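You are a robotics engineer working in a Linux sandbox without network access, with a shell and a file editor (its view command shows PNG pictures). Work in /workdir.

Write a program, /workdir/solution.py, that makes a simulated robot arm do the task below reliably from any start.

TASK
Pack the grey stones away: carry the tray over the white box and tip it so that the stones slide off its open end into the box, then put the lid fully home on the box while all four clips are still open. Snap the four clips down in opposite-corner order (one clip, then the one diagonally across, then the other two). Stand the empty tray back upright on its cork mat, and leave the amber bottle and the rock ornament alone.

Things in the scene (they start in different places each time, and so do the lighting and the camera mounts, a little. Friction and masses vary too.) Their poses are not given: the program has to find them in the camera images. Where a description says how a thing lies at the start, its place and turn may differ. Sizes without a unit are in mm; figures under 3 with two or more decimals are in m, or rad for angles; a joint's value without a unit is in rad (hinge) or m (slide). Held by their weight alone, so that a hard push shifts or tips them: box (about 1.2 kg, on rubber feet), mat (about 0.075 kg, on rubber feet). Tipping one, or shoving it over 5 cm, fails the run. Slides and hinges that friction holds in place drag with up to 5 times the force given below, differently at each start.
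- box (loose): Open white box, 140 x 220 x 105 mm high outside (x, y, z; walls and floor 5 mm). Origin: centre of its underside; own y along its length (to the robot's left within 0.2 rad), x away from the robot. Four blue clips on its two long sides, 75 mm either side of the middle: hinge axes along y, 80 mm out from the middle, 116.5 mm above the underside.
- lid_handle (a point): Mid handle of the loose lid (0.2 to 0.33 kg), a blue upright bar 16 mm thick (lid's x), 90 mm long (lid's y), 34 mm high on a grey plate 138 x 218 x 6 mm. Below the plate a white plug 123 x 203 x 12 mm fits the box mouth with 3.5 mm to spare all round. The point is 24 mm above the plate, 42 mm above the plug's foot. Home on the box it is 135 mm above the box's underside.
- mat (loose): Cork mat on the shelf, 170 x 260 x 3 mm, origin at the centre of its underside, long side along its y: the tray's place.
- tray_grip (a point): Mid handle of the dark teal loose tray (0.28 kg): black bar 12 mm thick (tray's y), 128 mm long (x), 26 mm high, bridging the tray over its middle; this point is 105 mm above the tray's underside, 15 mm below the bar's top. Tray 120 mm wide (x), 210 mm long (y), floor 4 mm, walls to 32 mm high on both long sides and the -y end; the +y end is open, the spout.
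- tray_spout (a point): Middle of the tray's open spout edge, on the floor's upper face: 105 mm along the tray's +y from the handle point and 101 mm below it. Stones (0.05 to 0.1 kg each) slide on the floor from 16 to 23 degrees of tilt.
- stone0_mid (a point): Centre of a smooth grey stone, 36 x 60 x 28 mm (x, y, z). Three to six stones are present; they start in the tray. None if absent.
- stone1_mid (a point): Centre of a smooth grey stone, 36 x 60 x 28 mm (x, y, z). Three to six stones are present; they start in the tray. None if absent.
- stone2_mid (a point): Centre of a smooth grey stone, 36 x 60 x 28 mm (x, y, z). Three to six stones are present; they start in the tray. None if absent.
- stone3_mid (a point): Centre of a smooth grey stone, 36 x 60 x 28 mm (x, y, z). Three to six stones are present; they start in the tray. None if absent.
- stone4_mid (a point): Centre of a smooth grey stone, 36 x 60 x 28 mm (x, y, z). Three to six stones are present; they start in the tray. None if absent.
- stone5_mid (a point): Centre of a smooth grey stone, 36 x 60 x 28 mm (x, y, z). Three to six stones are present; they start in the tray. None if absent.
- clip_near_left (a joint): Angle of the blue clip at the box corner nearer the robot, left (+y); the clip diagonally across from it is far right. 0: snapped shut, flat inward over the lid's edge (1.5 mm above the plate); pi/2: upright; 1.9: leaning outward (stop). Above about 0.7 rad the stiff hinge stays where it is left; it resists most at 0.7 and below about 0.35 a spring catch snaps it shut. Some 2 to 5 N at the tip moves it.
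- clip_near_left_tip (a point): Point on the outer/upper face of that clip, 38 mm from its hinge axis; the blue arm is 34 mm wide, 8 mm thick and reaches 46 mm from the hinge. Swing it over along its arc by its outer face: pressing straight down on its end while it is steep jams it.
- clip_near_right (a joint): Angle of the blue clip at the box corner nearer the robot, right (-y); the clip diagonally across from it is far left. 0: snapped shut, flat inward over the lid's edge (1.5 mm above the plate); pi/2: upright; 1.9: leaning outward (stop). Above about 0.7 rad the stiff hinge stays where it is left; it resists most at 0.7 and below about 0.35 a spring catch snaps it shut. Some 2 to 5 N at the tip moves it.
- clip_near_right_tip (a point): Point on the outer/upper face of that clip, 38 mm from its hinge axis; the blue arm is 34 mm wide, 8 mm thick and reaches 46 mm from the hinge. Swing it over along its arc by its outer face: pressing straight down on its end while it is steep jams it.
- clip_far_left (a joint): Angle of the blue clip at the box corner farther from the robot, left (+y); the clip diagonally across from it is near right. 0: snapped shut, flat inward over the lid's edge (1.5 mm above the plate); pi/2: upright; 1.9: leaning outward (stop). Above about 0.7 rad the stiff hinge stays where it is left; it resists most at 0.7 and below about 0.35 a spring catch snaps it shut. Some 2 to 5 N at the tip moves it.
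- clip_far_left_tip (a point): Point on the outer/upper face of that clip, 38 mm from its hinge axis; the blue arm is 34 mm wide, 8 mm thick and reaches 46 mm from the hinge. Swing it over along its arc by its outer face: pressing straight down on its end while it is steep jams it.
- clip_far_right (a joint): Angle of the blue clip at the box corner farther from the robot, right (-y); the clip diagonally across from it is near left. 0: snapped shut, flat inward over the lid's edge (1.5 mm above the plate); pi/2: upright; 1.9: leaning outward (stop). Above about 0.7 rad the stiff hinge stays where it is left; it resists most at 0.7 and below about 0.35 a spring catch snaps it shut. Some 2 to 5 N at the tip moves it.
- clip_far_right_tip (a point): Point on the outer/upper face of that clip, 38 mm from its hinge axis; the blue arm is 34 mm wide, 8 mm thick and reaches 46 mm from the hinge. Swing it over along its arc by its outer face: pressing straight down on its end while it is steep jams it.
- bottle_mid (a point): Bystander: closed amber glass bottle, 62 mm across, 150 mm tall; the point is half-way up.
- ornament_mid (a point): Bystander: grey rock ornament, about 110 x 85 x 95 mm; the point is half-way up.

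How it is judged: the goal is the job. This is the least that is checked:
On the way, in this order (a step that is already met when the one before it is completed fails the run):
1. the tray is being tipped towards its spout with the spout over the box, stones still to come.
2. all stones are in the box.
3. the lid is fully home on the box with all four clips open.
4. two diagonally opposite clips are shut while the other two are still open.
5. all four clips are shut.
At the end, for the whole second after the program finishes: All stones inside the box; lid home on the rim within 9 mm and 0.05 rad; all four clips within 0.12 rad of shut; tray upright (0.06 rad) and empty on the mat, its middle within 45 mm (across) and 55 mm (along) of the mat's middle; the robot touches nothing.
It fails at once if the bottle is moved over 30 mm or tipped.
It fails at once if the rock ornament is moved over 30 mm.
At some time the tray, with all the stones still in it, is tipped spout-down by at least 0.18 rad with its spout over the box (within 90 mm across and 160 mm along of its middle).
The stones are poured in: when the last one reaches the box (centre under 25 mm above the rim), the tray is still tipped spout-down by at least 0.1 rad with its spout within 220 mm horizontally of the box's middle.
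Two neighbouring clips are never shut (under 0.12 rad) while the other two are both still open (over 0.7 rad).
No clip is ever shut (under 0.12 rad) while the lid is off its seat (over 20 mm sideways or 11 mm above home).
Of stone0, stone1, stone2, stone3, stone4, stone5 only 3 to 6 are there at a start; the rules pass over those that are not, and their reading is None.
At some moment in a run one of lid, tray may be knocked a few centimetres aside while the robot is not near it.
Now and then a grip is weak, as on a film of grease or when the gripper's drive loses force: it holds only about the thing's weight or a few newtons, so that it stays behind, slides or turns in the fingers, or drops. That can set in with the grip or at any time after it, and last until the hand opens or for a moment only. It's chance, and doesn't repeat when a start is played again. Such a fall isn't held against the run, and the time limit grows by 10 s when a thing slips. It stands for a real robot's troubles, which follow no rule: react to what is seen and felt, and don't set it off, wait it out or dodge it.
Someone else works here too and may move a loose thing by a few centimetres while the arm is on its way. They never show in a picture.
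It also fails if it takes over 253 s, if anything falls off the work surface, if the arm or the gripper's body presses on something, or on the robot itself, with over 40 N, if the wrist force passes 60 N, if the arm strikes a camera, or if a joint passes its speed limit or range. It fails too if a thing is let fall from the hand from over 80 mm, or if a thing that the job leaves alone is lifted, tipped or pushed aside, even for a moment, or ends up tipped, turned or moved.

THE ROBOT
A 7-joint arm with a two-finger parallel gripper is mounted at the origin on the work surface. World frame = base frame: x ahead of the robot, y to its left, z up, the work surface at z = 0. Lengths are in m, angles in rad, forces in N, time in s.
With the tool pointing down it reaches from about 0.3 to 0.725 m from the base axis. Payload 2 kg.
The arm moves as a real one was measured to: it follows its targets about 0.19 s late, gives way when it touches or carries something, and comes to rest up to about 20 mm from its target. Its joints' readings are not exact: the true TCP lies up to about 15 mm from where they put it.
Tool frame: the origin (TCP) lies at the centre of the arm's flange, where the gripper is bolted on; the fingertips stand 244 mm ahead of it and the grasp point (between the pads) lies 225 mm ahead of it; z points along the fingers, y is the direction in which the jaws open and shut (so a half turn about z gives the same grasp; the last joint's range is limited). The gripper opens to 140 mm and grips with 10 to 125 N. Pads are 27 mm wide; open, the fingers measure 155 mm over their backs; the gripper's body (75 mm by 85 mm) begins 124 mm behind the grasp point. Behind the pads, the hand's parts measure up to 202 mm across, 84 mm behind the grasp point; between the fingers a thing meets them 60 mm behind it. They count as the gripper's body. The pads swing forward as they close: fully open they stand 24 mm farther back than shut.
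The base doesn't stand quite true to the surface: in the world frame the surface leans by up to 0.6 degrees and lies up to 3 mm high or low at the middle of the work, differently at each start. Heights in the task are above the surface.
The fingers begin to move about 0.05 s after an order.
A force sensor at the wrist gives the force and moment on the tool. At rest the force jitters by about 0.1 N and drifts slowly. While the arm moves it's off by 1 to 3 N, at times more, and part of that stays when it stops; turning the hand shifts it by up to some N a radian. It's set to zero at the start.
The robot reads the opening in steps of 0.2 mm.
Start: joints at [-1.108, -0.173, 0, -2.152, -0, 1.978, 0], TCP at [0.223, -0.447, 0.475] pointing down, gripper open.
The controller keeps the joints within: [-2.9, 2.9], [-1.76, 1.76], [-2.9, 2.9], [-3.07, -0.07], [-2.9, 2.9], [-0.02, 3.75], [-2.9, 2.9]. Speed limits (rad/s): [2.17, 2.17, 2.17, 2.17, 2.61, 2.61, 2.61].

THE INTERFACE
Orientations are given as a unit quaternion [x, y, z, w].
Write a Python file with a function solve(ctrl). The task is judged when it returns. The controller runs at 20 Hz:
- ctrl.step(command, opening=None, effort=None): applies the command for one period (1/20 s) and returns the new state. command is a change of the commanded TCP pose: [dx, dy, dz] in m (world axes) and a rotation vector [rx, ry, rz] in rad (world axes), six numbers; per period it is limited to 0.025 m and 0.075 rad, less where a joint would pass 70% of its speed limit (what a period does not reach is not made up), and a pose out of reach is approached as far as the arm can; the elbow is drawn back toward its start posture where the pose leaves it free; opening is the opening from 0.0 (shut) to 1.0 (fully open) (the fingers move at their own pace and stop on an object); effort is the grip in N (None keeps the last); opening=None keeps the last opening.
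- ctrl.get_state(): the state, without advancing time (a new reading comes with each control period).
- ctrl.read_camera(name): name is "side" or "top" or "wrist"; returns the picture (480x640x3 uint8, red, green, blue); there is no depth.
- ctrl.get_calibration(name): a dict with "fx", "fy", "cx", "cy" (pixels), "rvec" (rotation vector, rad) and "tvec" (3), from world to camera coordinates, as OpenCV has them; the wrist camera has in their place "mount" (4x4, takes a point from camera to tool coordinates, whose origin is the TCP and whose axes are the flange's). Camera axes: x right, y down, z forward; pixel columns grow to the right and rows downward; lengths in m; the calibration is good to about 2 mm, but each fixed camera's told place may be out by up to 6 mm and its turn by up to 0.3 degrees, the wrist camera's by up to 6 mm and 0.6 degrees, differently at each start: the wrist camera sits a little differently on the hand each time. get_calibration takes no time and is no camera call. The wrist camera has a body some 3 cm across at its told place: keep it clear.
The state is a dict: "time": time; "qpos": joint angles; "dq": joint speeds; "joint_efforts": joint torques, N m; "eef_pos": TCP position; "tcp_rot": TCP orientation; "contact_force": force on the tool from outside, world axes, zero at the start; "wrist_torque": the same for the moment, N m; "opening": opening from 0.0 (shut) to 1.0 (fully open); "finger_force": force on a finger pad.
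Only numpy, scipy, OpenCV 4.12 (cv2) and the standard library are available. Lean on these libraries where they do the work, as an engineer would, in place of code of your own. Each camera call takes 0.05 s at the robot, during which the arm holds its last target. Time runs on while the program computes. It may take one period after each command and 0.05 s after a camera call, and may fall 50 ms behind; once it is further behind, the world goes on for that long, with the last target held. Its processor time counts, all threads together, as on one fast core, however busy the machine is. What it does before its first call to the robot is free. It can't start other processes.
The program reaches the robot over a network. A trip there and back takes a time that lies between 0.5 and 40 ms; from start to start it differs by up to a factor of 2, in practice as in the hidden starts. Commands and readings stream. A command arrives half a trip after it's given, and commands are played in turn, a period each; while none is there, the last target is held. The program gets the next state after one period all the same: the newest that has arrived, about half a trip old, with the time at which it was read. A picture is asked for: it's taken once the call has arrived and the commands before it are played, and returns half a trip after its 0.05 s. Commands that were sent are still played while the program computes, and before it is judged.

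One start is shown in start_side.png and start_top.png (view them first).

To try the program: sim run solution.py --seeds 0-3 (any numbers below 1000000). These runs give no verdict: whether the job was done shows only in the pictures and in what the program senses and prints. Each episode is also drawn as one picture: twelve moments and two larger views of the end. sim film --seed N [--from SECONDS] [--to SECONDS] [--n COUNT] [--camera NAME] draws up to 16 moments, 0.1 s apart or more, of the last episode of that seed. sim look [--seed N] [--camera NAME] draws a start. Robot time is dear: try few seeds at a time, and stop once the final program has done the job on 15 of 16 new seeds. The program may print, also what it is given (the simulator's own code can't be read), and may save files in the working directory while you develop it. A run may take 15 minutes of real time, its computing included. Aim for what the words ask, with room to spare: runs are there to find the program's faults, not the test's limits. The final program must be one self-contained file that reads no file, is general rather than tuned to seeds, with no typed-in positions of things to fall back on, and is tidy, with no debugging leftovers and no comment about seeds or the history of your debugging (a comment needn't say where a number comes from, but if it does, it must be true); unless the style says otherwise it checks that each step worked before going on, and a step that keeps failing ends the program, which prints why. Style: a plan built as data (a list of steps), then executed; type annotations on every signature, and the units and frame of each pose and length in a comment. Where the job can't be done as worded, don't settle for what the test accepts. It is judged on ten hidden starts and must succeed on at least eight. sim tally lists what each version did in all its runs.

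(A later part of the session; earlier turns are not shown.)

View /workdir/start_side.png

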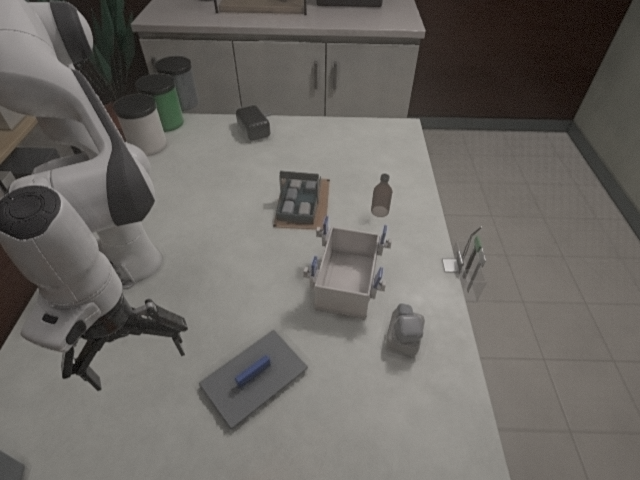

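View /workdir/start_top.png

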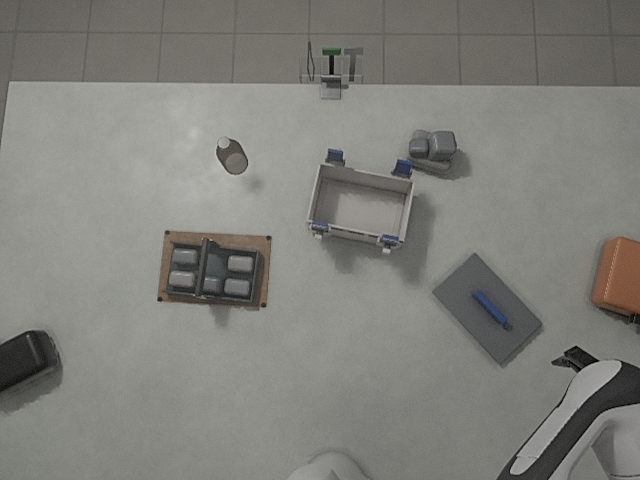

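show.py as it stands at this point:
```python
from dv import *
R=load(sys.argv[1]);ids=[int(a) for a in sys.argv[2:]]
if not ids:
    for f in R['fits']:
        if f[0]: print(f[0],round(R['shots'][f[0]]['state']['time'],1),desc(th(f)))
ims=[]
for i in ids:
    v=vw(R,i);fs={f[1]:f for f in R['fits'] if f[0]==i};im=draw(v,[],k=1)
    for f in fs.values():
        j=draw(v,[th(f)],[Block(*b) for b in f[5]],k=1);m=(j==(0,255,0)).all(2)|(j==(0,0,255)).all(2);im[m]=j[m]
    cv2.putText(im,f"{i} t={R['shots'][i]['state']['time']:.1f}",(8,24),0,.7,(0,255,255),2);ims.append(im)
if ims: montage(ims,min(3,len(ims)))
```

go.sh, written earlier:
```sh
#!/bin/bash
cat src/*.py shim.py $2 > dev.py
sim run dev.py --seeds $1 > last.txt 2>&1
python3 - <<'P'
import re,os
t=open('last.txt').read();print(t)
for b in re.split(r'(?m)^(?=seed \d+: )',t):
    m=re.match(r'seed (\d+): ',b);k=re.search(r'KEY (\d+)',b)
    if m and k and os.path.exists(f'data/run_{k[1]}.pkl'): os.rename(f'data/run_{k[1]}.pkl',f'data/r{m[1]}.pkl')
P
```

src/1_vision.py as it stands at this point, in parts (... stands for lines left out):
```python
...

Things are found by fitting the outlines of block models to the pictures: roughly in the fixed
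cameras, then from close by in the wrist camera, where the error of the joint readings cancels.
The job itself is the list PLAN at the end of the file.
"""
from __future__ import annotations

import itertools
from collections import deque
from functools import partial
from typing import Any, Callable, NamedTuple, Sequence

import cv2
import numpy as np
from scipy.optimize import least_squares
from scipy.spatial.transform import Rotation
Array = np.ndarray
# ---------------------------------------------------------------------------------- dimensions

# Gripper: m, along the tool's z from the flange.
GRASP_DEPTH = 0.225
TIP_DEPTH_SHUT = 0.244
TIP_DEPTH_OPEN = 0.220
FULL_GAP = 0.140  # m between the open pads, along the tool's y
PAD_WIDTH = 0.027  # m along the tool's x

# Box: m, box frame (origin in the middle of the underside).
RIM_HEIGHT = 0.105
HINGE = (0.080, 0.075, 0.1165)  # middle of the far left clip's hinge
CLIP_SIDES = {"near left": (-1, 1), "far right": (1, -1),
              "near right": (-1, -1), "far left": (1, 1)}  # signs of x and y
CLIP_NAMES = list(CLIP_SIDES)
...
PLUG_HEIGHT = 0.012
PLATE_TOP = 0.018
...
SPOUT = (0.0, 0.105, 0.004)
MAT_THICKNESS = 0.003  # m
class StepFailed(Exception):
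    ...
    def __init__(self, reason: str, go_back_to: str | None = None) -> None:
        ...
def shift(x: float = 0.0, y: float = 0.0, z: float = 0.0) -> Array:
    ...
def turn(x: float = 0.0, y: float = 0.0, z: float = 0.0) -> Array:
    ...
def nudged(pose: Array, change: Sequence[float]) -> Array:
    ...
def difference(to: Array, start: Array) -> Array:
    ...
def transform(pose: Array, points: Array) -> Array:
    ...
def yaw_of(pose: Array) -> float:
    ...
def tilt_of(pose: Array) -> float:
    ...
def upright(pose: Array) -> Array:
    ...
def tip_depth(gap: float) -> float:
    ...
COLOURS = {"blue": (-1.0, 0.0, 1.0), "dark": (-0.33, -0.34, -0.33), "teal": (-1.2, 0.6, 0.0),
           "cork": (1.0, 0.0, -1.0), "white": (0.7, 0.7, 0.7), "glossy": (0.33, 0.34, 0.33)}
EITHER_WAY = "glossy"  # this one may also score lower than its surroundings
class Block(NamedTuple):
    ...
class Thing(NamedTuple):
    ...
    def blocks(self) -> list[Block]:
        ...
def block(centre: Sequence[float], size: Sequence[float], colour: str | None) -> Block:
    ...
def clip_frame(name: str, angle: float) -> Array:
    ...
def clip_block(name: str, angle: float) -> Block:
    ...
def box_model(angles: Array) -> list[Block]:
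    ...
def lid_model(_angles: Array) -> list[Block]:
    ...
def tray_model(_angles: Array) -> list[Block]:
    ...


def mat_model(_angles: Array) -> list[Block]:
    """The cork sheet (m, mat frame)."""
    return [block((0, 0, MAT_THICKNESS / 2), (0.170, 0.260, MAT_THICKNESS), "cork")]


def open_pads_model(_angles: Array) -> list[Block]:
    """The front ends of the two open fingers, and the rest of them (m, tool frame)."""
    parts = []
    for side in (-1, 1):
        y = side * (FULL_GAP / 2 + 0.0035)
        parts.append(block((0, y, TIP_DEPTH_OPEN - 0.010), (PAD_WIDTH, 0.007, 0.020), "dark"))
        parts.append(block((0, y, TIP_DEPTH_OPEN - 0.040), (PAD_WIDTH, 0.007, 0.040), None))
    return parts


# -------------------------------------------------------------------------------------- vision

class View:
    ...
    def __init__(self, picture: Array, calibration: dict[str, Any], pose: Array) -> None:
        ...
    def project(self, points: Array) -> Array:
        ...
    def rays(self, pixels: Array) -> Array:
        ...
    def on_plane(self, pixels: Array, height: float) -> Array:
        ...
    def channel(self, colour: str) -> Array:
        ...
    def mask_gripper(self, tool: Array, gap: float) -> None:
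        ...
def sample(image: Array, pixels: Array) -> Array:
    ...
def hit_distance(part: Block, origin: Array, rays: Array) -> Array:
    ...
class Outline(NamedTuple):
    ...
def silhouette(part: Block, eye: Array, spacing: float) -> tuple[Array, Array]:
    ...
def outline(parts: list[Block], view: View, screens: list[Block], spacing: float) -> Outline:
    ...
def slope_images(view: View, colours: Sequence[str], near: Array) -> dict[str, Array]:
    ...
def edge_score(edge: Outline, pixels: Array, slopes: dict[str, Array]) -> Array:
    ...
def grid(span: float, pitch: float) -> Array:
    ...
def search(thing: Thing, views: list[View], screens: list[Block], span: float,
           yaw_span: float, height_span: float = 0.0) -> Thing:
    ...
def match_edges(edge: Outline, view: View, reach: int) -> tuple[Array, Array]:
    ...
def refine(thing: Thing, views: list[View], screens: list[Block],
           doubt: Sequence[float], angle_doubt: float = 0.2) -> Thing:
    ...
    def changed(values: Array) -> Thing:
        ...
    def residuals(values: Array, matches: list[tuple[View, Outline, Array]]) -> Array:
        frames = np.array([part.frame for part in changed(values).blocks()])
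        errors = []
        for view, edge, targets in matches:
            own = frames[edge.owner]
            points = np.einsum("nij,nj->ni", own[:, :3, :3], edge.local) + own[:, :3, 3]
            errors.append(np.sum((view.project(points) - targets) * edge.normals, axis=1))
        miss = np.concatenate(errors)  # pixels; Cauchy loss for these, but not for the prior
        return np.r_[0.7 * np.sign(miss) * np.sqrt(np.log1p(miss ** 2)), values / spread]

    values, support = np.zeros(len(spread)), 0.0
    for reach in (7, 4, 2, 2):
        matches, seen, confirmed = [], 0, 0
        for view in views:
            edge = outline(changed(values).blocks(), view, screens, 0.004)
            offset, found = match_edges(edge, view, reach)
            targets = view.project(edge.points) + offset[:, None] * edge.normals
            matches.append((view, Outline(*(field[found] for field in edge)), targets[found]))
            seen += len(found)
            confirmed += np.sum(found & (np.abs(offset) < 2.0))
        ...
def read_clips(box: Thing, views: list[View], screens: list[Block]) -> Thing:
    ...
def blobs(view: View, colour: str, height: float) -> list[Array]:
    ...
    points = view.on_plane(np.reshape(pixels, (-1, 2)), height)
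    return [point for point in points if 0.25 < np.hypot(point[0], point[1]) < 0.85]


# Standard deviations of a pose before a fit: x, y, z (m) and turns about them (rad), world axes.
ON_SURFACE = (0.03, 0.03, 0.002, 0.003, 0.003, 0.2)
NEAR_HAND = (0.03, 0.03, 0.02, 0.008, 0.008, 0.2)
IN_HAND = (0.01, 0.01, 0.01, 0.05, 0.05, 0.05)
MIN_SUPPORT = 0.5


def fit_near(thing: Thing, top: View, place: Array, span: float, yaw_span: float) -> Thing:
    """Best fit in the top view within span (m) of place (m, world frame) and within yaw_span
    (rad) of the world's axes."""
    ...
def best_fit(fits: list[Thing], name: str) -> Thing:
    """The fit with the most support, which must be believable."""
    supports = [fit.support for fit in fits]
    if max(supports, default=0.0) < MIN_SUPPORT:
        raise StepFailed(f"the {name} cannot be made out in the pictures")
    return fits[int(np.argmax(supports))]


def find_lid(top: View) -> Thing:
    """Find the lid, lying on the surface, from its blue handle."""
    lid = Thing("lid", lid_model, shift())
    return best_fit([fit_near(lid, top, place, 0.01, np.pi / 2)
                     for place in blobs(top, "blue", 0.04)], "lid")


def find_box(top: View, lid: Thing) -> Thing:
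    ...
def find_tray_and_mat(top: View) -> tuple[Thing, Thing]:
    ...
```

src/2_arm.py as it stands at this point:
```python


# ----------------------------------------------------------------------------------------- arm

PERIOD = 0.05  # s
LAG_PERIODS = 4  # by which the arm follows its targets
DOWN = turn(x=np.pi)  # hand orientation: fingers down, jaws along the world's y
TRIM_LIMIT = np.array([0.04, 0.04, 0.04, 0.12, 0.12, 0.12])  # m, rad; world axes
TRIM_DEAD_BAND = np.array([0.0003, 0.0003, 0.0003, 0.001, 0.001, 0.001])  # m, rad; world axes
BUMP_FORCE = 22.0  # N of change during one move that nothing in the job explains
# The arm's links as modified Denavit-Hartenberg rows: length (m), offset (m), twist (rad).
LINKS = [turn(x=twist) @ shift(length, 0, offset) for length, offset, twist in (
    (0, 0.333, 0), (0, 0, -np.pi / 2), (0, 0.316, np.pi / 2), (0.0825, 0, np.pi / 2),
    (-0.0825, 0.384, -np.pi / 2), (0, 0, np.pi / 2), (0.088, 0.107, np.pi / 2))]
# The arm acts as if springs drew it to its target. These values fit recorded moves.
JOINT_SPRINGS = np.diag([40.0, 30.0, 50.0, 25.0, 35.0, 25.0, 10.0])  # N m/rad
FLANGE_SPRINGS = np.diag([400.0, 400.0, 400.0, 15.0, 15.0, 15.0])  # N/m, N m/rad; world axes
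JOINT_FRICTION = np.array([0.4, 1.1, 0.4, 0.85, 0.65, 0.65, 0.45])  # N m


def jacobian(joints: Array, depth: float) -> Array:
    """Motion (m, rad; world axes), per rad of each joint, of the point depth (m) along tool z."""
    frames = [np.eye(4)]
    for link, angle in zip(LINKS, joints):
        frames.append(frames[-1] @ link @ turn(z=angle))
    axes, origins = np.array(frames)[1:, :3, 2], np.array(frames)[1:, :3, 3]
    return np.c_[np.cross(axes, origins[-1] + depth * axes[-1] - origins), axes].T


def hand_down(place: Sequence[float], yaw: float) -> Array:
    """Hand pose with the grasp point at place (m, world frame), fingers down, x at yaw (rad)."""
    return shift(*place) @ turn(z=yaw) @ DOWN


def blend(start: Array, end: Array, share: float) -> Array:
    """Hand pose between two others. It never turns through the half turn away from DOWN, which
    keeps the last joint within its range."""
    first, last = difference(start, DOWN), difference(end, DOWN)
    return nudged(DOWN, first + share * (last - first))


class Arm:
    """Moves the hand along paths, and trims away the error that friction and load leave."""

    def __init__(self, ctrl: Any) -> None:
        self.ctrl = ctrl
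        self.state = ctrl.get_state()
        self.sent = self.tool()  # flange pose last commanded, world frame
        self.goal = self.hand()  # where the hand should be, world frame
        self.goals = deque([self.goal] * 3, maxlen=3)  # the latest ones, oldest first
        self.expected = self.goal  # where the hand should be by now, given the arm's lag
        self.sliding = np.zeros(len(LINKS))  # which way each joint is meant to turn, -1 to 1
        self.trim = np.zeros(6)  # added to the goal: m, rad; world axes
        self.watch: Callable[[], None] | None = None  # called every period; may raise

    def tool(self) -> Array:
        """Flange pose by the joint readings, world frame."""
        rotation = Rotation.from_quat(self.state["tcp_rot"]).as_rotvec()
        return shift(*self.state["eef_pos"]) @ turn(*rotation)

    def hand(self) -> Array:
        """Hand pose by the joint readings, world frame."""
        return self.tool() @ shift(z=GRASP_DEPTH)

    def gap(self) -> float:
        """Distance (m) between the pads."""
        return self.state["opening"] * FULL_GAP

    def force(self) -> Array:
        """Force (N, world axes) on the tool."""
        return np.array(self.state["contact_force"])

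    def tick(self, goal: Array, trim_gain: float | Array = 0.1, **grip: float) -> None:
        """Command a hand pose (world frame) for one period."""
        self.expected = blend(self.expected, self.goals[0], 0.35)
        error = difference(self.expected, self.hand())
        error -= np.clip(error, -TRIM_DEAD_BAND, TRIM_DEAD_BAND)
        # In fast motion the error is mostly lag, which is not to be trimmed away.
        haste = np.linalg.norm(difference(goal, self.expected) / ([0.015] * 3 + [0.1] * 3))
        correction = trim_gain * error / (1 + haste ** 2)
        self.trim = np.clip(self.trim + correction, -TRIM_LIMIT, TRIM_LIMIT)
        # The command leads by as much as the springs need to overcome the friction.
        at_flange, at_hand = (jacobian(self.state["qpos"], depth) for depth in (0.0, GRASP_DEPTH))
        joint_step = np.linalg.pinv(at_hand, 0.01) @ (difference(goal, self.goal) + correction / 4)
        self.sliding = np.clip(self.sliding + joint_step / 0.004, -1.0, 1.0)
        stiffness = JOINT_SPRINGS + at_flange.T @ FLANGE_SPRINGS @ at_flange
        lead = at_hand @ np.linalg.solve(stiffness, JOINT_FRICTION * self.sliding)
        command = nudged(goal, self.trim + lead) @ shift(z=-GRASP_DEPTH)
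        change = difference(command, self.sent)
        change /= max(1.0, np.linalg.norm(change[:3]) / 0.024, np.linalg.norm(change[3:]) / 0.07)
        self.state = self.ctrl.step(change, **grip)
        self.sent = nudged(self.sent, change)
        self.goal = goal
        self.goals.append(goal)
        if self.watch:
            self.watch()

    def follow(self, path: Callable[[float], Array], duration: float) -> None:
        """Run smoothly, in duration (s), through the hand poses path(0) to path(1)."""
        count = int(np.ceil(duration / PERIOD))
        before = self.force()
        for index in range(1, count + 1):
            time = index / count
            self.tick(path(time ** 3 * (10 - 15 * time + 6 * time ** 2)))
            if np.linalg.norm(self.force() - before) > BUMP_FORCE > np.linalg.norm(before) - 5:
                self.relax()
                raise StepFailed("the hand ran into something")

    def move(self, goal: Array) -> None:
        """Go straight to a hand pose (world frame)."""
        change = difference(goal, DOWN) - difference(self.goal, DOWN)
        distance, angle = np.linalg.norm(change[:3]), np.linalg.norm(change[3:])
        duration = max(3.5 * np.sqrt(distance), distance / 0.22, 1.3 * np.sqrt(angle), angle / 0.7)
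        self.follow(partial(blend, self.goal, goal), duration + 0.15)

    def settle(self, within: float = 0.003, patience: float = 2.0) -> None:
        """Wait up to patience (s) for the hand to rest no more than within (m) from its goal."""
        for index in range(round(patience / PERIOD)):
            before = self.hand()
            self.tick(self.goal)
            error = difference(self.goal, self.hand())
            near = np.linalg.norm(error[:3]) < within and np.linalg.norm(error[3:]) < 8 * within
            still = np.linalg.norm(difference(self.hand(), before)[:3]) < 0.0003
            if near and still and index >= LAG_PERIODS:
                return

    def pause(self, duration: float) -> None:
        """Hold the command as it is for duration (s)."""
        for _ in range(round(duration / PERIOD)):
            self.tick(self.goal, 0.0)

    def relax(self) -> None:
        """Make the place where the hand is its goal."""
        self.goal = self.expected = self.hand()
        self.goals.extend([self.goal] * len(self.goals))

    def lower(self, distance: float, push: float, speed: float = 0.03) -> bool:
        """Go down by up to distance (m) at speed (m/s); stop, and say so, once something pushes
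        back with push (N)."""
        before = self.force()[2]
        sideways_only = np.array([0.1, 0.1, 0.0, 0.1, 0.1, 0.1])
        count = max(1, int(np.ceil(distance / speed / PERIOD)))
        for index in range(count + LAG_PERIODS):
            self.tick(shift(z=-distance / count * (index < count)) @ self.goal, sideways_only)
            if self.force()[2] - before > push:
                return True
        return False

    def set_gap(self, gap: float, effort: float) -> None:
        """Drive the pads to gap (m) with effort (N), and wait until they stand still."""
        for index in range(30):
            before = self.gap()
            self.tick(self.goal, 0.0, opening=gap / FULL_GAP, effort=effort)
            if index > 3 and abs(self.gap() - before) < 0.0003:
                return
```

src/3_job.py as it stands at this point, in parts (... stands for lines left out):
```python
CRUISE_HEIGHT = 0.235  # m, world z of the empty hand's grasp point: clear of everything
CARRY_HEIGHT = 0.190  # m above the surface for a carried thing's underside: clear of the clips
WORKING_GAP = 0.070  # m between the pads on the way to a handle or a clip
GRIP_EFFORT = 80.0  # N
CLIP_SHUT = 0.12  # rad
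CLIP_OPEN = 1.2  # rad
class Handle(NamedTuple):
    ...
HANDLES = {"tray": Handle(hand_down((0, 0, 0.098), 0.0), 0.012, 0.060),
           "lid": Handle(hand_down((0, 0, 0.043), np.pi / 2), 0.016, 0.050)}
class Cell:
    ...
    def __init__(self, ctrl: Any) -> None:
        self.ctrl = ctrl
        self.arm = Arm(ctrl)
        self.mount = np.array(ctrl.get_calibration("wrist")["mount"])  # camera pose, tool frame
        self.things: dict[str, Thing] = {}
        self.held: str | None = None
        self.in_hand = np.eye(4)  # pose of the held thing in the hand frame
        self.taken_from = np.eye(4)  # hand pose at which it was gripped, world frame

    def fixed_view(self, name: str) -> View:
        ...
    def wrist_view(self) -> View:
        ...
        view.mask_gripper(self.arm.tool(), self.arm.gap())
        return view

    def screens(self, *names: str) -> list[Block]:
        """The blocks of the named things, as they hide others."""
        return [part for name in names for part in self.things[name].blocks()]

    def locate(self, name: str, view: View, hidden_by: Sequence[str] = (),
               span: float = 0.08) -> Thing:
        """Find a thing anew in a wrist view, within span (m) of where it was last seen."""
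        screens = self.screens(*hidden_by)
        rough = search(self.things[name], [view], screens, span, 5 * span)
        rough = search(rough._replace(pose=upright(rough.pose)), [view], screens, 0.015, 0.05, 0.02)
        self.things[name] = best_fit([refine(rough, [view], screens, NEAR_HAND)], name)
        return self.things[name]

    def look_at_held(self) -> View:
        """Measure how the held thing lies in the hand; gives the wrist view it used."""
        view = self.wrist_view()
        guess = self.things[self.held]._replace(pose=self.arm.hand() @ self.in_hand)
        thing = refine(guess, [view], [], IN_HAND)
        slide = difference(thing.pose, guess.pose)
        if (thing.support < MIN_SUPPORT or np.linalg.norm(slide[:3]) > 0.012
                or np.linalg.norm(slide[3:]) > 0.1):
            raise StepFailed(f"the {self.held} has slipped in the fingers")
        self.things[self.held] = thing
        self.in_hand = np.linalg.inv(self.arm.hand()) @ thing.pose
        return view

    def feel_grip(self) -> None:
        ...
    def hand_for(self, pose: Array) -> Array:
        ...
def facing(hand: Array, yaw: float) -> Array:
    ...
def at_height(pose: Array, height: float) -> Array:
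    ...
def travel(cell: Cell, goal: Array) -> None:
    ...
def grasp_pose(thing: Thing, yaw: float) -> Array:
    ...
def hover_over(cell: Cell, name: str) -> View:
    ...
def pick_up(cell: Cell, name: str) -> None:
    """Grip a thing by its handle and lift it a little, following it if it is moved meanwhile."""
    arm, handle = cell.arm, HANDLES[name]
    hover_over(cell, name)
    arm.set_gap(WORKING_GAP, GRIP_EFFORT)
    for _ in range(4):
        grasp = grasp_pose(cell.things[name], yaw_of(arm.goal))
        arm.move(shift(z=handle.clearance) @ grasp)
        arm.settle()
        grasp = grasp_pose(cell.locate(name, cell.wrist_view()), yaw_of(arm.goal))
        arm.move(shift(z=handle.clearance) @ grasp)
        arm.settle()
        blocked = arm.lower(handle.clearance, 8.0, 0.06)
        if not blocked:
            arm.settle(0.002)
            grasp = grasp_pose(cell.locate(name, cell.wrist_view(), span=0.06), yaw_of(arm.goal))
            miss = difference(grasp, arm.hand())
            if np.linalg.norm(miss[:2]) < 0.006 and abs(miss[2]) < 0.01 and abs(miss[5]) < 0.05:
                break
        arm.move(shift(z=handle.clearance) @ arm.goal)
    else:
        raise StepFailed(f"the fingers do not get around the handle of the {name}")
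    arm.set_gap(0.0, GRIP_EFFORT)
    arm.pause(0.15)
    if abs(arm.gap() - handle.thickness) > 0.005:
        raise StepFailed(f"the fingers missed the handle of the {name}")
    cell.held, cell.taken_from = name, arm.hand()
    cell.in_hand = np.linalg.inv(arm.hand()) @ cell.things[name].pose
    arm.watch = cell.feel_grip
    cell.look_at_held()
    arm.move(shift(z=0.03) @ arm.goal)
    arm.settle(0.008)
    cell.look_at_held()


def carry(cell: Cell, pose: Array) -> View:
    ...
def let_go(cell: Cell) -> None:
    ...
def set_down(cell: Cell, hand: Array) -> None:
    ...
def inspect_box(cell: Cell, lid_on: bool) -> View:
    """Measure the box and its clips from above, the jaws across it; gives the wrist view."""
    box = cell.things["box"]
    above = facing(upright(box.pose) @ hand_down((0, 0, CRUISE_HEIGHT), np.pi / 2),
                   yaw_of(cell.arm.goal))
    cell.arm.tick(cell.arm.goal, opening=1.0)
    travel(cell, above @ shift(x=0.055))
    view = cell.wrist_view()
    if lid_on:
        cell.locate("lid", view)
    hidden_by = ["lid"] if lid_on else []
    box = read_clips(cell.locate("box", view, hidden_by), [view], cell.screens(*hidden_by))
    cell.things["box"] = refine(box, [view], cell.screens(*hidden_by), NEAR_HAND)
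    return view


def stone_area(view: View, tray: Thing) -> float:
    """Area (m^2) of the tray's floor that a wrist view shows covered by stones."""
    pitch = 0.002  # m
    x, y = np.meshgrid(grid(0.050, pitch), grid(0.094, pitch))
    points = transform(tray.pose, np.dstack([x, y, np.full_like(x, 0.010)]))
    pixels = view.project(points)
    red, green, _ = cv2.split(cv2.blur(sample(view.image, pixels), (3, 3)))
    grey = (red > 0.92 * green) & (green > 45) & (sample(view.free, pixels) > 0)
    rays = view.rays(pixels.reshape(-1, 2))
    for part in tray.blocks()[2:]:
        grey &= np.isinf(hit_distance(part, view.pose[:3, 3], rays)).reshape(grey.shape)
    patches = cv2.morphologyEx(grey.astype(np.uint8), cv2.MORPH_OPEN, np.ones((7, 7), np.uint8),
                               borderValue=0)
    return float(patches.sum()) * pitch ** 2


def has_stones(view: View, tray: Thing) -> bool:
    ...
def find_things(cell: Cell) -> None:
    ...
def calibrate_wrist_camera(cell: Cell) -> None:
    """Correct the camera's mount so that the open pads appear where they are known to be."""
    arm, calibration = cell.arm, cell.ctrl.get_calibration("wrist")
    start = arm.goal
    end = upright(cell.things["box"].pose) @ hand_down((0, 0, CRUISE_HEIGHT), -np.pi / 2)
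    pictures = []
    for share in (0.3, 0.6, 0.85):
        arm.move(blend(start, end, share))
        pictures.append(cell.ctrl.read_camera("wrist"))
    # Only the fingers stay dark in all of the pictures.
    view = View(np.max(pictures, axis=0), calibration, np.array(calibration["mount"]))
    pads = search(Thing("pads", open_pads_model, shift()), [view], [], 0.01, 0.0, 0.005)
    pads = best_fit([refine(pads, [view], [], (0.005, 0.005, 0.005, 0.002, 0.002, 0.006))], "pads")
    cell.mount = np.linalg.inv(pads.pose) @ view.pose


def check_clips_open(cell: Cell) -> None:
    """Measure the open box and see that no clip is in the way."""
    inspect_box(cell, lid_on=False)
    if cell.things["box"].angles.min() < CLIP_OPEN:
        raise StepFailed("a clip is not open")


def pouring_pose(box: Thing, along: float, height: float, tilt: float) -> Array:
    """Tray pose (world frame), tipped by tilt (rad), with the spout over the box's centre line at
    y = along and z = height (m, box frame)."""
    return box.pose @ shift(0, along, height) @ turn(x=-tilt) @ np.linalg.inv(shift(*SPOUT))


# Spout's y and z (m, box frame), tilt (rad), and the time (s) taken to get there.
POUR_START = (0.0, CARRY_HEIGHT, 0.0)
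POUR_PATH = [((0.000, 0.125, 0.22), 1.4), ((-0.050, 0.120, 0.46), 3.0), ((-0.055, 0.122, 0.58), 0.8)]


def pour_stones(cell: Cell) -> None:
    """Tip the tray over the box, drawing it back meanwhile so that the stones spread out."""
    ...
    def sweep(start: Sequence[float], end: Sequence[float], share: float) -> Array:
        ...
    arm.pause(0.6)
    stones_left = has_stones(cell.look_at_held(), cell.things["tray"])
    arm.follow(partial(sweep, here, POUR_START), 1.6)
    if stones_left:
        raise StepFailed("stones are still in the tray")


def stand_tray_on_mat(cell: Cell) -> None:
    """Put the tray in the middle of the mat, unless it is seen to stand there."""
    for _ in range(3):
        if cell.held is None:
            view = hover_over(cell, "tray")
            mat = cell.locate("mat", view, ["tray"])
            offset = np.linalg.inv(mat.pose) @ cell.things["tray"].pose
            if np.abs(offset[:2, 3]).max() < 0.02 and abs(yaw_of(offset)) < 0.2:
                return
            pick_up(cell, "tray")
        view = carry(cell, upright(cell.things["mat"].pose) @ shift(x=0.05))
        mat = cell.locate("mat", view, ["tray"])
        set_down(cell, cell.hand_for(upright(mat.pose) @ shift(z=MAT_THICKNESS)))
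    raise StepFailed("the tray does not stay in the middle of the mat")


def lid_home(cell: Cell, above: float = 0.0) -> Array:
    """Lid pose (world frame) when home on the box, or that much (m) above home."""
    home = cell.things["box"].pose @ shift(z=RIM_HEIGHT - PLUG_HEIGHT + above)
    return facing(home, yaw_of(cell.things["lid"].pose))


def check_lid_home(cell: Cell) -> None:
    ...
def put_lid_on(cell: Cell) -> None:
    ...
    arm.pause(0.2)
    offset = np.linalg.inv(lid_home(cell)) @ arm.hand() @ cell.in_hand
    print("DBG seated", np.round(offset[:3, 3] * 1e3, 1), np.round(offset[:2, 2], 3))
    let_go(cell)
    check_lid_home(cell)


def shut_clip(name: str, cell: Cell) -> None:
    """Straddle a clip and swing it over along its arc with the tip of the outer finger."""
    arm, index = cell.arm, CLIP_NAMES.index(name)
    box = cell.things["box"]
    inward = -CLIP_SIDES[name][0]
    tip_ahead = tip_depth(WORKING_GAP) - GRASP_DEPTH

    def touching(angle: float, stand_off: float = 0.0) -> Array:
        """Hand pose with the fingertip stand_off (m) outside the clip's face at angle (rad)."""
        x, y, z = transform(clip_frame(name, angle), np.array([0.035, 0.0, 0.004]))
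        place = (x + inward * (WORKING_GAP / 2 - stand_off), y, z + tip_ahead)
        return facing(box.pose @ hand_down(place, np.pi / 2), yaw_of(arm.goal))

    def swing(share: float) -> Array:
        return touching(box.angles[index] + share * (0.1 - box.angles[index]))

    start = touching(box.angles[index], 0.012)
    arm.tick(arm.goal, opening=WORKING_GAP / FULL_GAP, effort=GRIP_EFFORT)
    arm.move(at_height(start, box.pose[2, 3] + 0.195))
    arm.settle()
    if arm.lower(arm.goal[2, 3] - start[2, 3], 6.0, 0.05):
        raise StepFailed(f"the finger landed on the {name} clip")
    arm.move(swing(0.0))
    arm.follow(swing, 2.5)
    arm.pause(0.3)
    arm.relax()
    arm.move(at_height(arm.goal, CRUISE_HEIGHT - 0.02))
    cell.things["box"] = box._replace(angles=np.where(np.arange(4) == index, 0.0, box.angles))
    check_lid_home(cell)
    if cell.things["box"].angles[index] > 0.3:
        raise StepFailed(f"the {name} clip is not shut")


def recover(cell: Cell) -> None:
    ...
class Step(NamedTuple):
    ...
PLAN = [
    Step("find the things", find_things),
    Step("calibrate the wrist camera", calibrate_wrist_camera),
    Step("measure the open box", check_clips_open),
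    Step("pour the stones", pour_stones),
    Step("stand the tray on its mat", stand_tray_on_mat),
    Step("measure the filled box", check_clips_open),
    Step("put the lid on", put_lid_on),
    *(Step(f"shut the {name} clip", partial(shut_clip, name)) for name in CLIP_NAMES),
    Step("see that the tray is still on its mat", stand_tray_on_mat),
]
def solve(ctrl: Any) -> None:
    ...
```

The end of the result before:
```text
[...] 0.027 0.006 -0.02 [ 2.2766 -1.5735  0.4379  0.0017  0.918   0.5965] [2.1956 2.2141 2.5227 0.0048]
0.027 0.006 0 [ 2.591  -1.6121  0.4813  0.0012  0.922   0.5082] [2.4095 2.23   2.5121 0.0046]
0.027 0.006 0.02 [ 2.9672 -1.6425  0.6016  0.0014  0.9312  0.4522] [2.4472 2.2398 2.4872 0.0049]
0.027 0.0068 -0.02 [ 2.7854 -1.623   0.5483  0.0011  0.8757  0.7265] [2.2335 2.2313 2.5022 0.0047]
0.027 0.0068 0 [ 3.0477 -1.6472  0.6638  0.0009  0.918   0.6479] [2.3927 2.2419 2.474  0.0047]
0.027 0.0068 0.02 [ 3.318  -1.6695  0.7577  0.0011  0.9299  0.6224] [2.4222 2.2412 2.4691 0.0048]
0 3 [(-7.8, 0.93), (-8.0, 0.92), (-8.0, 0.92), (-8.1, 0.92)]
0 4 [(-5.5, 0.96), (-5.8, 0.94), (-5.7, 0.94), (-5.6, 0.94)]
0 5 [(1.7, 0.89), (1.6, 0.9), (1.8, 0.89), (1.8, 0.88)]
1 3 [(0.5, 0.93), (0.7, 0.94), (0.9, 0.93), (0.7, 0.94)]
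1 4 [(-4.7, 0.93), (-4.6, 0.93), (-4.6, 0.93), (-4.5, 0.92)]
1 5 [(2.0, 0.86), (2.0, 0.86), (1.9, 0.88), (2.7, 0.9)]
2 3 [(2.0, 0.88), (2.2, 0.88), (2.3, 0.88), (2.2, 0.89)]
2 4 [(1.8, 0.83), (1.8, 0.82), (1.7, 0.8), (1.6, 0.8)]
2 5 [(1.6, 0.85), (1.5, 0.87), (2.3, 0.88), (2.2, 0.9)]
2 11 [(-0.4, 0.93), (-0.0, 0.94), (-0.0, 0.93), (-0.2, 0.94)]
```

```bash
cd /workdir; python3 - <<'E'
def rep(s,a,b,n=1):
    assert a in s,a
    return s.replace(a,b)
def cut(s,a,b,new):
    i=s.index(a);j=s.index(b,i) if b else len(s);return s[:i]+new+s[j:]
s=open('src/1_vision.py').read()
s=cut(s,'def open_pads_model','# ------------------------------------------------------------------------------------'+'-- vision','''def open_pads_model(_angles: Array) -> list[Block]:
    """The two open pads, at the size they have in the pictures, and their roots (m, tool frame)."""
    return [block((0, side * 0.0742, TIP_DEPTH_OPEN - back), (0.0258, 0.0064, 0.036), colour)
            for side in (-1, 1) for back, colour in ((0.018, "dark"), (0.054, None))]


''')
s=rep(s,'PAD_WIDTH = 0.027  # m along the tool\'s x\n','')
s=rep(s,'''IN_HAND = (''','''SAME_LEVEL = (0.03, 0.03, 0.0003, 0.001, 0.001, 0.2)
IN_HAND = (''')
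s=rep(s,'''def find_lid(''','''def refine_widely(guesses: list[Thing], views: list[View], screens: list[Block],
                  doubt: Sequence[float], angle_doubt: float = 0.2) -> Thing:
    """Best fit from several guesses. A poor fit may have caught the edge of a shadow, so it is
    tried again from a little to each side."""
    fits = [refine(guess, views, screens, doubt, angle_doubt) for guess in guesses]
    best = int(np.argmax([fit.support for fit in fits]))
    for x, y in ((0.007, 0), (-0.007, 0), (0, 0.007), (0, -0.007)):
        if max(fit.support for fit in fits) < 0.85:
            guess = guesses[best]._replace(pose=guesses[best].pose @ shift(x, y))
            fits.append(refine(guess, views, screens, doubt, angle_doubt))
    return best_fit(fits, guesses[0].name)


def find_lid(''')
s=rep(s,"confirmed += np.sum(found & (np.abs(offset) < 2.0))","confirmed += np.sum(found * np.clip(1 - (offset / 3) ** 2, 0, 1))")
open('src/1_vision.py','w').write(s)

s=open('src/2_arm.py').read()
s=rep(s,'''    def follow(self, path: Callable[[float], Array], duration: float) -> None:
        """Run smoothly, in duration (s), through the hand poses path(0) to path(1)."""''','''    def follow(self, path: Callable[[float], Array], duration: float,
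               bump: float = BUMP_FORCE) -> None:
        """Run smoothly, in duration (s), through the hand poses path(0) to path(1). Stops if the
        force grows by bump (N)."""''')
s=rep(s,'''            if np.linalg.norm(self.force() - before) > BUMP_FORCE > np.linalg.norm(before) - 5:
                self.relax()
                raise StepFailed("the hand ran into something")''','''            if np.linalg.norm(self.force() - before) > bump:
                self.relax()
                raise Blocked("the hand ran into something")''')
s=rep(s,'''class Arm:''','''class Blocked(StepFailed):
    """A move met something that should not have been there."""


class Arm:''')
s=rep(s,"self.sliding = np.clip","self.sliding = np.clip")
open('src/2_arm.py','w').write(s)

s=open('src/3_job.py').read()
s=cut(s,'    def locate(','    def look_at_held','''    def locate(self, name: str, view: View, hidden_by: Sequence[str] = (),
               doubt: Sequence[float] = NEAR_HAND, angle_doubt: float = 0.2) -> Thing:
        """Find a thing anew in a wrist view, within some centimetres of where it was last seen."""
        last, screens = self.things[name], self.screens(*hidden_by)
        rough = search(last, [view], screens, 0.08, 0.4)
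        rough = search(rough, [view], screens, 0.015, 0.05, doubt[2])
        self.things[name] = refine_widely([last, rough], [view], screens, doubt, angle_doubt)
        return self.things[name]

''')
s=rep(s,'''        self.held: str''','''        self.heading = -np.pi / 2  # rad, world frame: about this yaw the hand has over the box
        self.held: str''')
s=rep(s,", span=0.06)",")")
s=rep(s,'''np.pi / 2),
                   yaw_of(cell.arm.goal))''','''np.pi / 2), cell.heading)''')
s=cut(s,'    hidden_by = ["lid"] if','def stone_area','''    hidden_by, doubt = (["lid"], SAME_LEVEL) if lid_on else ([], NEAR_HAND)
    box, screens = cell.locate("box", view, hidden_by, doubt), cell.screens(*hidden_by)
    cell.things["box"] = refine(read_clips(box, [view], screens), [view], screens, SAME_LEVEL)
    return view


''')
s=cut(s,'    pads = search(','    cell.mount','''    pads = Thing("pads", open_pads_model, shift())
    pads = refine_widely([pads, search(pads, [view], [], 0.01, 0.0, 0.005)], [view], [],
                         (0.005, 0.005, 0.005, 0.002, 0.002, 0.006))
''')
s=cut(s,"# Spout's y and z","def stand_tray","""# Stages of the pour: the spout's y and z (m, box frame) and the tray's tilt (rad).
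POUR_ABOVE = (0.0, CARRY_HEIGHT, 0.0)
POUR_READY = (0.0, 0.128, 0.20)  # between the clips; the stones still hold
POUR_DIPPED = (0.0, 0.106, 0.23)  # in the mouth, so that the stones fall as little as possible
POUR_SLID = (-0.045, 0.100, 0.46)
POUR_STEEP = (-0.050, 0.108, 0.58)


def tip_tray(cell: Cell, start: Sequence[float], end: Sequence[float], duration: float,
             bump: float = BUMP_FORCE) -> None:
    \"\"\"Take the tray from one stage of the pour to another in duration (s); bump as in follow().\"\"\"
    def path(share: float) -> Array:
        between = np.add(start, share * np.subtract(end, start))
        return cell.hand_for(pouring_pose(cell.things["box"], *between))

    if np.abs(difference(path(0.0), cell.arm.goal)).max() > 1e-4:
        cell.arm.move(path(0.0))
    cell.arm.follow(path, duration, bump)


def pour_stones(cell: Cell) -> None:
    \"\"\"Tip the tray over the box, drawing it back meanwhile so that the stones spread out.\"\"\"
    pick_up(cell, "tray")
    for _ in range(3):
        view = carry(cell, pouring_pose(cell.things["box"], 0.0, 0.0, 0.0))
        box = cell.locate("box", view, ["tray"], angle_doubt=0.01)
        with contextlib.suppress(Blocked):
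            tip_tray(cell, POUR_ABOVE, POUR_READY, 1.6, 6.0)
            cell.arm.settle()
            again = cell.locate("box", cell.look_at_held(), ["tray"], angle_doubt=0.01)
            if np.linalg.norm(again.pose[:2, 3] - box.pose[:2, 3]) < 0.01:
                tip_tray(cell, POUR_READY, POUR_DIPPED, 0.9, 6.0)
                break
    else:
        raise StepFailed("the spout does not get into the mouth of the box")
    tip_tray(cell, POUR_DIPPED, POUR_SLID, 4.5)
    tip_tray(cell, POUR_SLID, POUR_STEEP, 0.8)
    cell.arm.pause(0.5)
    stones_left = has_stones(cell.look_at_held(), cell.things["tray"])
    tip_tray(cell, POUR_STEEP, POUR_ABOVE, 1.8)
    if stones_left:
        raise StepFailed("stones are still in the tray")


""")
s=cut(s,'def lid_home','def shut_clip','''def lid_offset(cell: Cell, lid: Array) -> Array:
    """A lid pose (world frame) as seen from its seat on the box."""
    return np.linalg.inv(cell.things["box"].pose @ shift(z=RIM_HEIGHT - PLUG_HEIGHT)) @ lid


def over_seat(cell: Cell, above: float) -> Array:
    """Pose (world frame) for the held lid that much (m) above its seat."""
    pose = cell.things["box"].pose @ shift(z=RIM_HEIGHT - PLUG_HEIGHT + above)
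    return facing(pose, yaw_of(hand_down((0, 0, 0), cell.heading) @ cell.in_hand))


def check_lid_home(cell: Cell) -> None:
    """Measure the closed box and its clips, and see that the lid lies flat on its seat."""
    view = inspect_box(cell, lid_on=True)
    lid = refine(cell.things["lid"], [view], cell.screens("box")[:len(CLIP_NAMES)], IN_HAND)
    offset = lid_offset(cell, lid.pose)
    print("DBG lid offset", np.round(offset[:3, 3] * 1e3, 1), np.round(offset[:2, 2], 3), np.round(cell.things["box"].angles, 2))
    if np.abs(offset[:2, 3]).max() > 0.007 or offset[2, 3] > 0.006 or tilt_of(offset) > 0.04:
        raise StepFailed("the lid is not home", go_back_to="put the lid on")


def aim_lid(cell: Cell, above: float) -> None:
    """Centre the lid, held that much (m) above its seat, by the clips that show beside it."""
    cell.arm.settle(0.002)
    view, box = cell.look_at_held(), cell.things["box"]
    box = refine(box, [view], cell.screens("lid"), (0.002, 0.002, 3e-4, 1e-3, 1e-3, 1e-3), 0.005)
    print("DBG aim", np.round(difference(box.pose, cell.things["box"].pose) * 1e3, 1), round(box.support, 2))
    if box.support < MIN_SUPPORT:
        raise Blocked("the box is no longer under the lid")
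    cell.things["box"] = box
    cell.arm.move(cell.hand_for(over_seat(cell, above)))
    cell.arm.settle(0.0012)


def seat_lid(cell: Cell) -> None:
    """Lower the held lid between the clips and feel its plug into the mouth of the box."""
    arm = cell.arm
    arm.move(cell.hand_for(over_seat(cell, 0.085)))
    arm.follow(partial(blend, arm.goal, cell.hand_for(over_seat(cell, 0.066))), 0.7, 6.0)
    aim_lid(cell, 0.066)
    if arm.lower(0.046, 4.0, 0.04):
        raise Blocked("the lid does not pass between the clips")
    aim_lid(cell, 0.020)
    arm.lower(0.05, 7.0, 0.025)
    pressed = arm.goal
    for index in range(90):  # a widening circle, in case the plug stands on the rim
        radius, phase = 0.00015 * index, 0.25 * index
        arm.tick(shift(radius * np.cos(phase), radius * np.sin(phase)) @ pressed, 0.0)
        if lid_offset(cell, arm.hand() @ cell.in_hand)[2, 3] < 0.004:
            print("DBG seated", index, np.round(lid_offset(cell, arm.hand() @ cell.in_hand)[:3, 3] * 1e3, 1))
            return
    raise Blocked("the plug does not enter the box")


def put_lid_on(cell: Cell) -> None:
    """Fetch the lid and seat it, measuring the box from beside it before each try."""
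    pick_up(cell, "lid")
    for _ in range(3):
        beside = shift(x=-0.13) @ upright(over_seat(cell, PLUG_HEIGHT - RIM_HEIGHT))
        beside = shift(*(0.04 * cell.hand_for(beside)[:3, 0])) @ beside
        cell.locate("box", carry(cell, beside), ["lid"], SAME_LEVEL, 0.005)
        try:
            seat_lid(cell)
            break
        except Blocked as failure:
            print(f"  {failure}")
            cell.arm.relax()
    else:
        raise StepFailed("the lid does not go home")
    let_go(cell)
    check_lid_home(cell)


''')
s=rep(s,'''def check_clips_open(cell: Cell) -> None:
    """Measure the open box and see that no clip is in the way."""
''','''def check_clips_open(cell: Cell) -> None:
    """Measure the open box and see that no clip is in the way."""
''')
open('src/3_job.py','w').write(s)
s=open('src/1_vision.py').read();s=rep(s,"import itertools","import contextlib\nimport itertools");open('src/1_vision.py','w').write(s)
E
cat > ed.py <<'E'
def rep(s,a,b):
    assert a in s,a
    return s.replace(a,b)
def cut(s,a,b,new):
    i=s.index(a);j=s.index(b,i) if b else len(s);return s[:i]+new+s[j:]
E
./go.sh 2; python3 show.py 2 | awk '{k=$1 $3; a[k]=$0; if(!(k in o)){o[k]=1;l[n++]=k}} END{for(i=0;i<n;i++)print a[l[i]]}'; sim tally | tail -2
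```

```text
seed 2: ran (153.86 s, 11.98 s of it while the program computed)
  peaks (forces smoothed over 0.04 s; joint_speed as a share of its limit): {'wrist_N': 9.11, 'joint_speed': 0.69}; upsets: ['tray knocked at 49.6 s', 'box was moved 19 mm at 72.1 s']
  printed:
      0.0 s  done: find the things
      6.3 s  done: calibrate the wrist camera
      7.9 s  done: measure the open box
     35.5 s  done: pour the stones
     46.6 s  done: stand the tray on its mat
     50.0 s  done: measure the filled box
    DBG aim [0. 0. 0. 0. 0. 0.] 0.0
      the box is no longer under the lid
    DBG aim [-1.4  2.  -0.  -0.1 -0.   0.2] 0.81
    DBG aim [-0.8  1.6  0.1  0.  -0.   0.1] 0.52
    DBG seated 0 [ 2.7  1.  -1.4]
    DBG lid offset [ 3.1  0.5 -2. ] [ 0.003 -0.003] [1.75 1.64 1.57 1.8 ]
     88.4 s  done: put the lid on
    DBG lid offset [ 3.   1.1 -2.2] [ 0.002 -0.002] [-0.01  1.64  1.57  1.8 ]
     98.3 s  done: shut the near left clip
    DBG lid offset [ 3.2  0.6 -1.9] [ 0.002 -0.   ] [-0.09 -0.    1.57  1.8 ]
    107.8 s  done: shut the far right clip
    DBG lid offset [ 3.2  1.4 -1.9] [0.002 0.   ] [ 0.05 -0.07  0.02  1.8 ]
    116.9 s  done: shut the near right clip
    DBG lid offset [ 3.4  0.7 -1.6] [0.003 0.001] [-0.05  0.    0.06 -0.03]
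    126.9 s  done: shut the far left clip
    152.1 s  done: see that the tray is still on its mat
    The job is done.
    KEY 695900
seed 2 drawn, picture: /workdir/pics/film_19_2.png
1 run

1 6.3 pads [ 6.  -2.4  2.1] yaw 0.005 n [-0. -0.] [] s=0.98
2 7.9 box [587.9  82.3   8.2] yaw -0.185 n [-0.007  0.005] [1.77 1.64 1.6  1.8 ] s=0.90
3 11.4 tray [ 454.3 -358.5    8.5] yaw -0.191 n [-0.004 -0.004] [] s=0.83
4 13.5 tray [ 456.  -357.4    8.3] yaw -0.189 n [-0.008 -0.001] [] s=0.91
5 15.9 tray [ 457.5 -354.     4.7] yaw -0.187 n [-0.013  0.003] [] s=0.87
6 16.8 tray [ 458.1 -355.8    3.6] yaw -0.187 n [-0.017  0.029] [] s=0.83
7 18.0 tray [ 458.9 -357.    34. ] yaw -0.183 n [-0.041 -0.033] [] s=0.87
8 22.4 tray [569.2 -25.3 192.4] yaw -0.184 n [-0.007  0.002] [] s=0.79
8 22.4 box [588.9  80.1   6.8] yaw -0.192 n [-0.015  0.015] [1.77 1.64 1.59 1.81] s=0.83
9 25.7 tray [567.5 -18.9 154.9] yaw -0.188 n [-0.001  0.202] [] s=0.85
9 25.7 box [588.6  73.6  10.4] yaw -0.192 n [-0.018  0.024] [1.77 1.64 1.59 1.81] s=0.57
10 33.4 tray [564.2 -52.8 172.3] yaw -0.189 n [0.08  0.551] [] s=0.92
11 38.8 tray [ 509.7 -350.2  188.7] yaw -0.269 n [0.011 0.013] [] s=0.85
11 38.8 mat [ 451.2 -355.7    3.3] yaw -0.291 n [ 0.    -0.001] [] s=0.91
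12 46.6 tray [ 451.8 -357.7    6.7] yaw -0.296 n [-0.009 -0.001] [] s=0.92
12 46.6 mat [ 451.2 -355.4    2.9] yaw -0.286 n [0.001 0.002] [] s=0.92
13 50.0 box [589.6  81.4   7.5] yaw -0.183 n [-0.023  0.014] [1.75 1.66 1.58 1.82] s=0.90
14 55.3 lid [520.3 377.3  10.2] yaw -0.275 n [-0.015  0.   ] [] s=0.88
15 58.1 lid [514.4 372.9  19. ] yaw -0.280 n [-0.004 -0.012] [] s=0.70
16 61.0 lid [516.8 380.6   9.3] yaw -0.265 n [-0.012 -0.01 ] [] s=0.88
17 61.8 lid [519.3 380.6   9.6] yaw -0.269 n [-0.013 -0.011] [] s=0.89
18 63.0 lid [518.4 381.7  39.1] yaw -0.264 n [-0.009 -0.015] [] s=0.92
19 69.4 lid [451.9  39.3 196.8] yaw 2.962 n [-0.005  0.013] [] s=0.90
19 69.4 box [589.4  73.3   7.9] yaw -0.188 n [-0.023  0.014] [1.76 1.66 1.58 1.82] s=0.48
20 72.7 lid [586.1  85.4 167. ] yaw 2.952 n [-0.019  0.003] [] s=0.84
20 72.7 box [590.7  81.5   8.4] yaw -0.186 n [-0.023  0.014] [1.76 1.66 1.58 1.82] s=0.00
21 75.4 lid [451.1  43.3 198.6] yaw 2.955 n [-0.004  0.005] [] s=0.88
21 75.4 box [585.3  99.8   8.9] yaw -0.187 n [-0.024  0.014] [1.76 1.66 1.58 1.82] s=0.84
22 78.8 lid [580.8 102.7 167.6] yaw 2.952 n [-0.018  0.008] [] s=0.90
22 78.8 box [584.  101.8   8.8] yaw -0.187 n [-0.024  0.014] [1.76 1.66 1.58 1.82] s=0.81
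23 81.7 lid [579.6 102.5 122.4] yaw 2.958 n [-0.025  0.023] [] s=0.92
23 81.7 box [583.2 103.4   8.9] yaw -0.186 n [-0.024  0.014] [1.76 1.66 1.58 1.83] s=0.52
24 88.4 lid [585.6 101.9 100.3] yaw 2.958 n [-0.021  0.01 ] [] s=0.96
24 88.4 box [584.6 100.8   9.2] yaw -0.185 n [-0.024  0.014] [1.75 1.64 1.57 1.8 ] s=0.74
25 98.3 lid [585.6 101.8 100.2] yaw 2.957 n [-0.022  0.012] [] s=0.95
25 98.3 box [584.5 100.1   9.3] yaw -0.186 n [-0.024  0.014] [-0.01  1.64  1.57  1.8 ] s=0.66
26 107.8 lid [585.9 101.8 100.3] yaw 2.957 n [-0.022  0.012] [] s=0.94
26 107.8 box [584.8 100.6   9.1] yaw -0.187 n [-0.024  0.013] [-0.09 -0.    1.57  1.8 ] s=0.73
27 116.9 lid [586.8 101.  100.2] yaw 2.965 n [-0.022  0.013] [] s=0.95
27 116.9 box [585.6  99.1   9.1] yaw -0.181 n [-0.024  0.013] [ 0.05 -0.07  0.02  1.8 ] s=0.70
28 126.9 lid [586.7 101.  100.1] yaw 2.966 n [-0.021  0.013] [] s=0.95
28 126.9 box [585.4  99.8   8.7] yaw -0.176 n [-0.024  0.013] [-0.05  0.    0.06 -0.03] s=0.83
29 130.7 tray [ 424.7 -323.6    7. ] yaw -0.329 n [-0.01  -0.001] [] s=0.91
29 130.7 mat [ 450.6 -354.5    3.9] yaw -0.286 n [0.001 0.003] [] s=0.80
30 132.5 tray [ 425.5 -325.     6.3] yaw -0.328 n [-0.017 -0.005] [] s=0.92
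31 135.0 tray [ 426.4 -323.6    7.8] yaw -0.324 n [-0.025 -0.002] [] s=0.91
32 138.9 tray [ 429.1 -320.8    3.1] yaw -0.310 n [-0.022  0.004] [] s=0.86
33 139.8 tray [ 428.7 -323.8    3.3] yaw -0.308 n [-0.024 -0.023] [] s=0.85
34 140.9 tray [ 428.1 -323.4   40.4] yaw -0.320 n [-0.023 -0.01 ] [] s=0.85
35 144.2 tray [ 500.2 -370.6  191.8] yaw -0.288 n [-0.014  0.002] [] s=0.91
35 144.2 mat [ 450.3 -356.2    2.6] yaw -0.292 n [0.001 0.003] [] s=0.92
36 152.1 tray [ 450. -359.    5.] yaw -0.301 n [-0.006  0.019] [] s=0.89
36 152.1 mat [ 450.7 -355.5    2.9] yaw -0.286 n [0.002 0.004] [] s=0.92
version 7, dev.py: 1 runs, on seeds 2; peak wrist force 9 N, highest fall 32 mm, largest shift of a thing to be left alone 0 mm
The program as it stands hasn't run.
```

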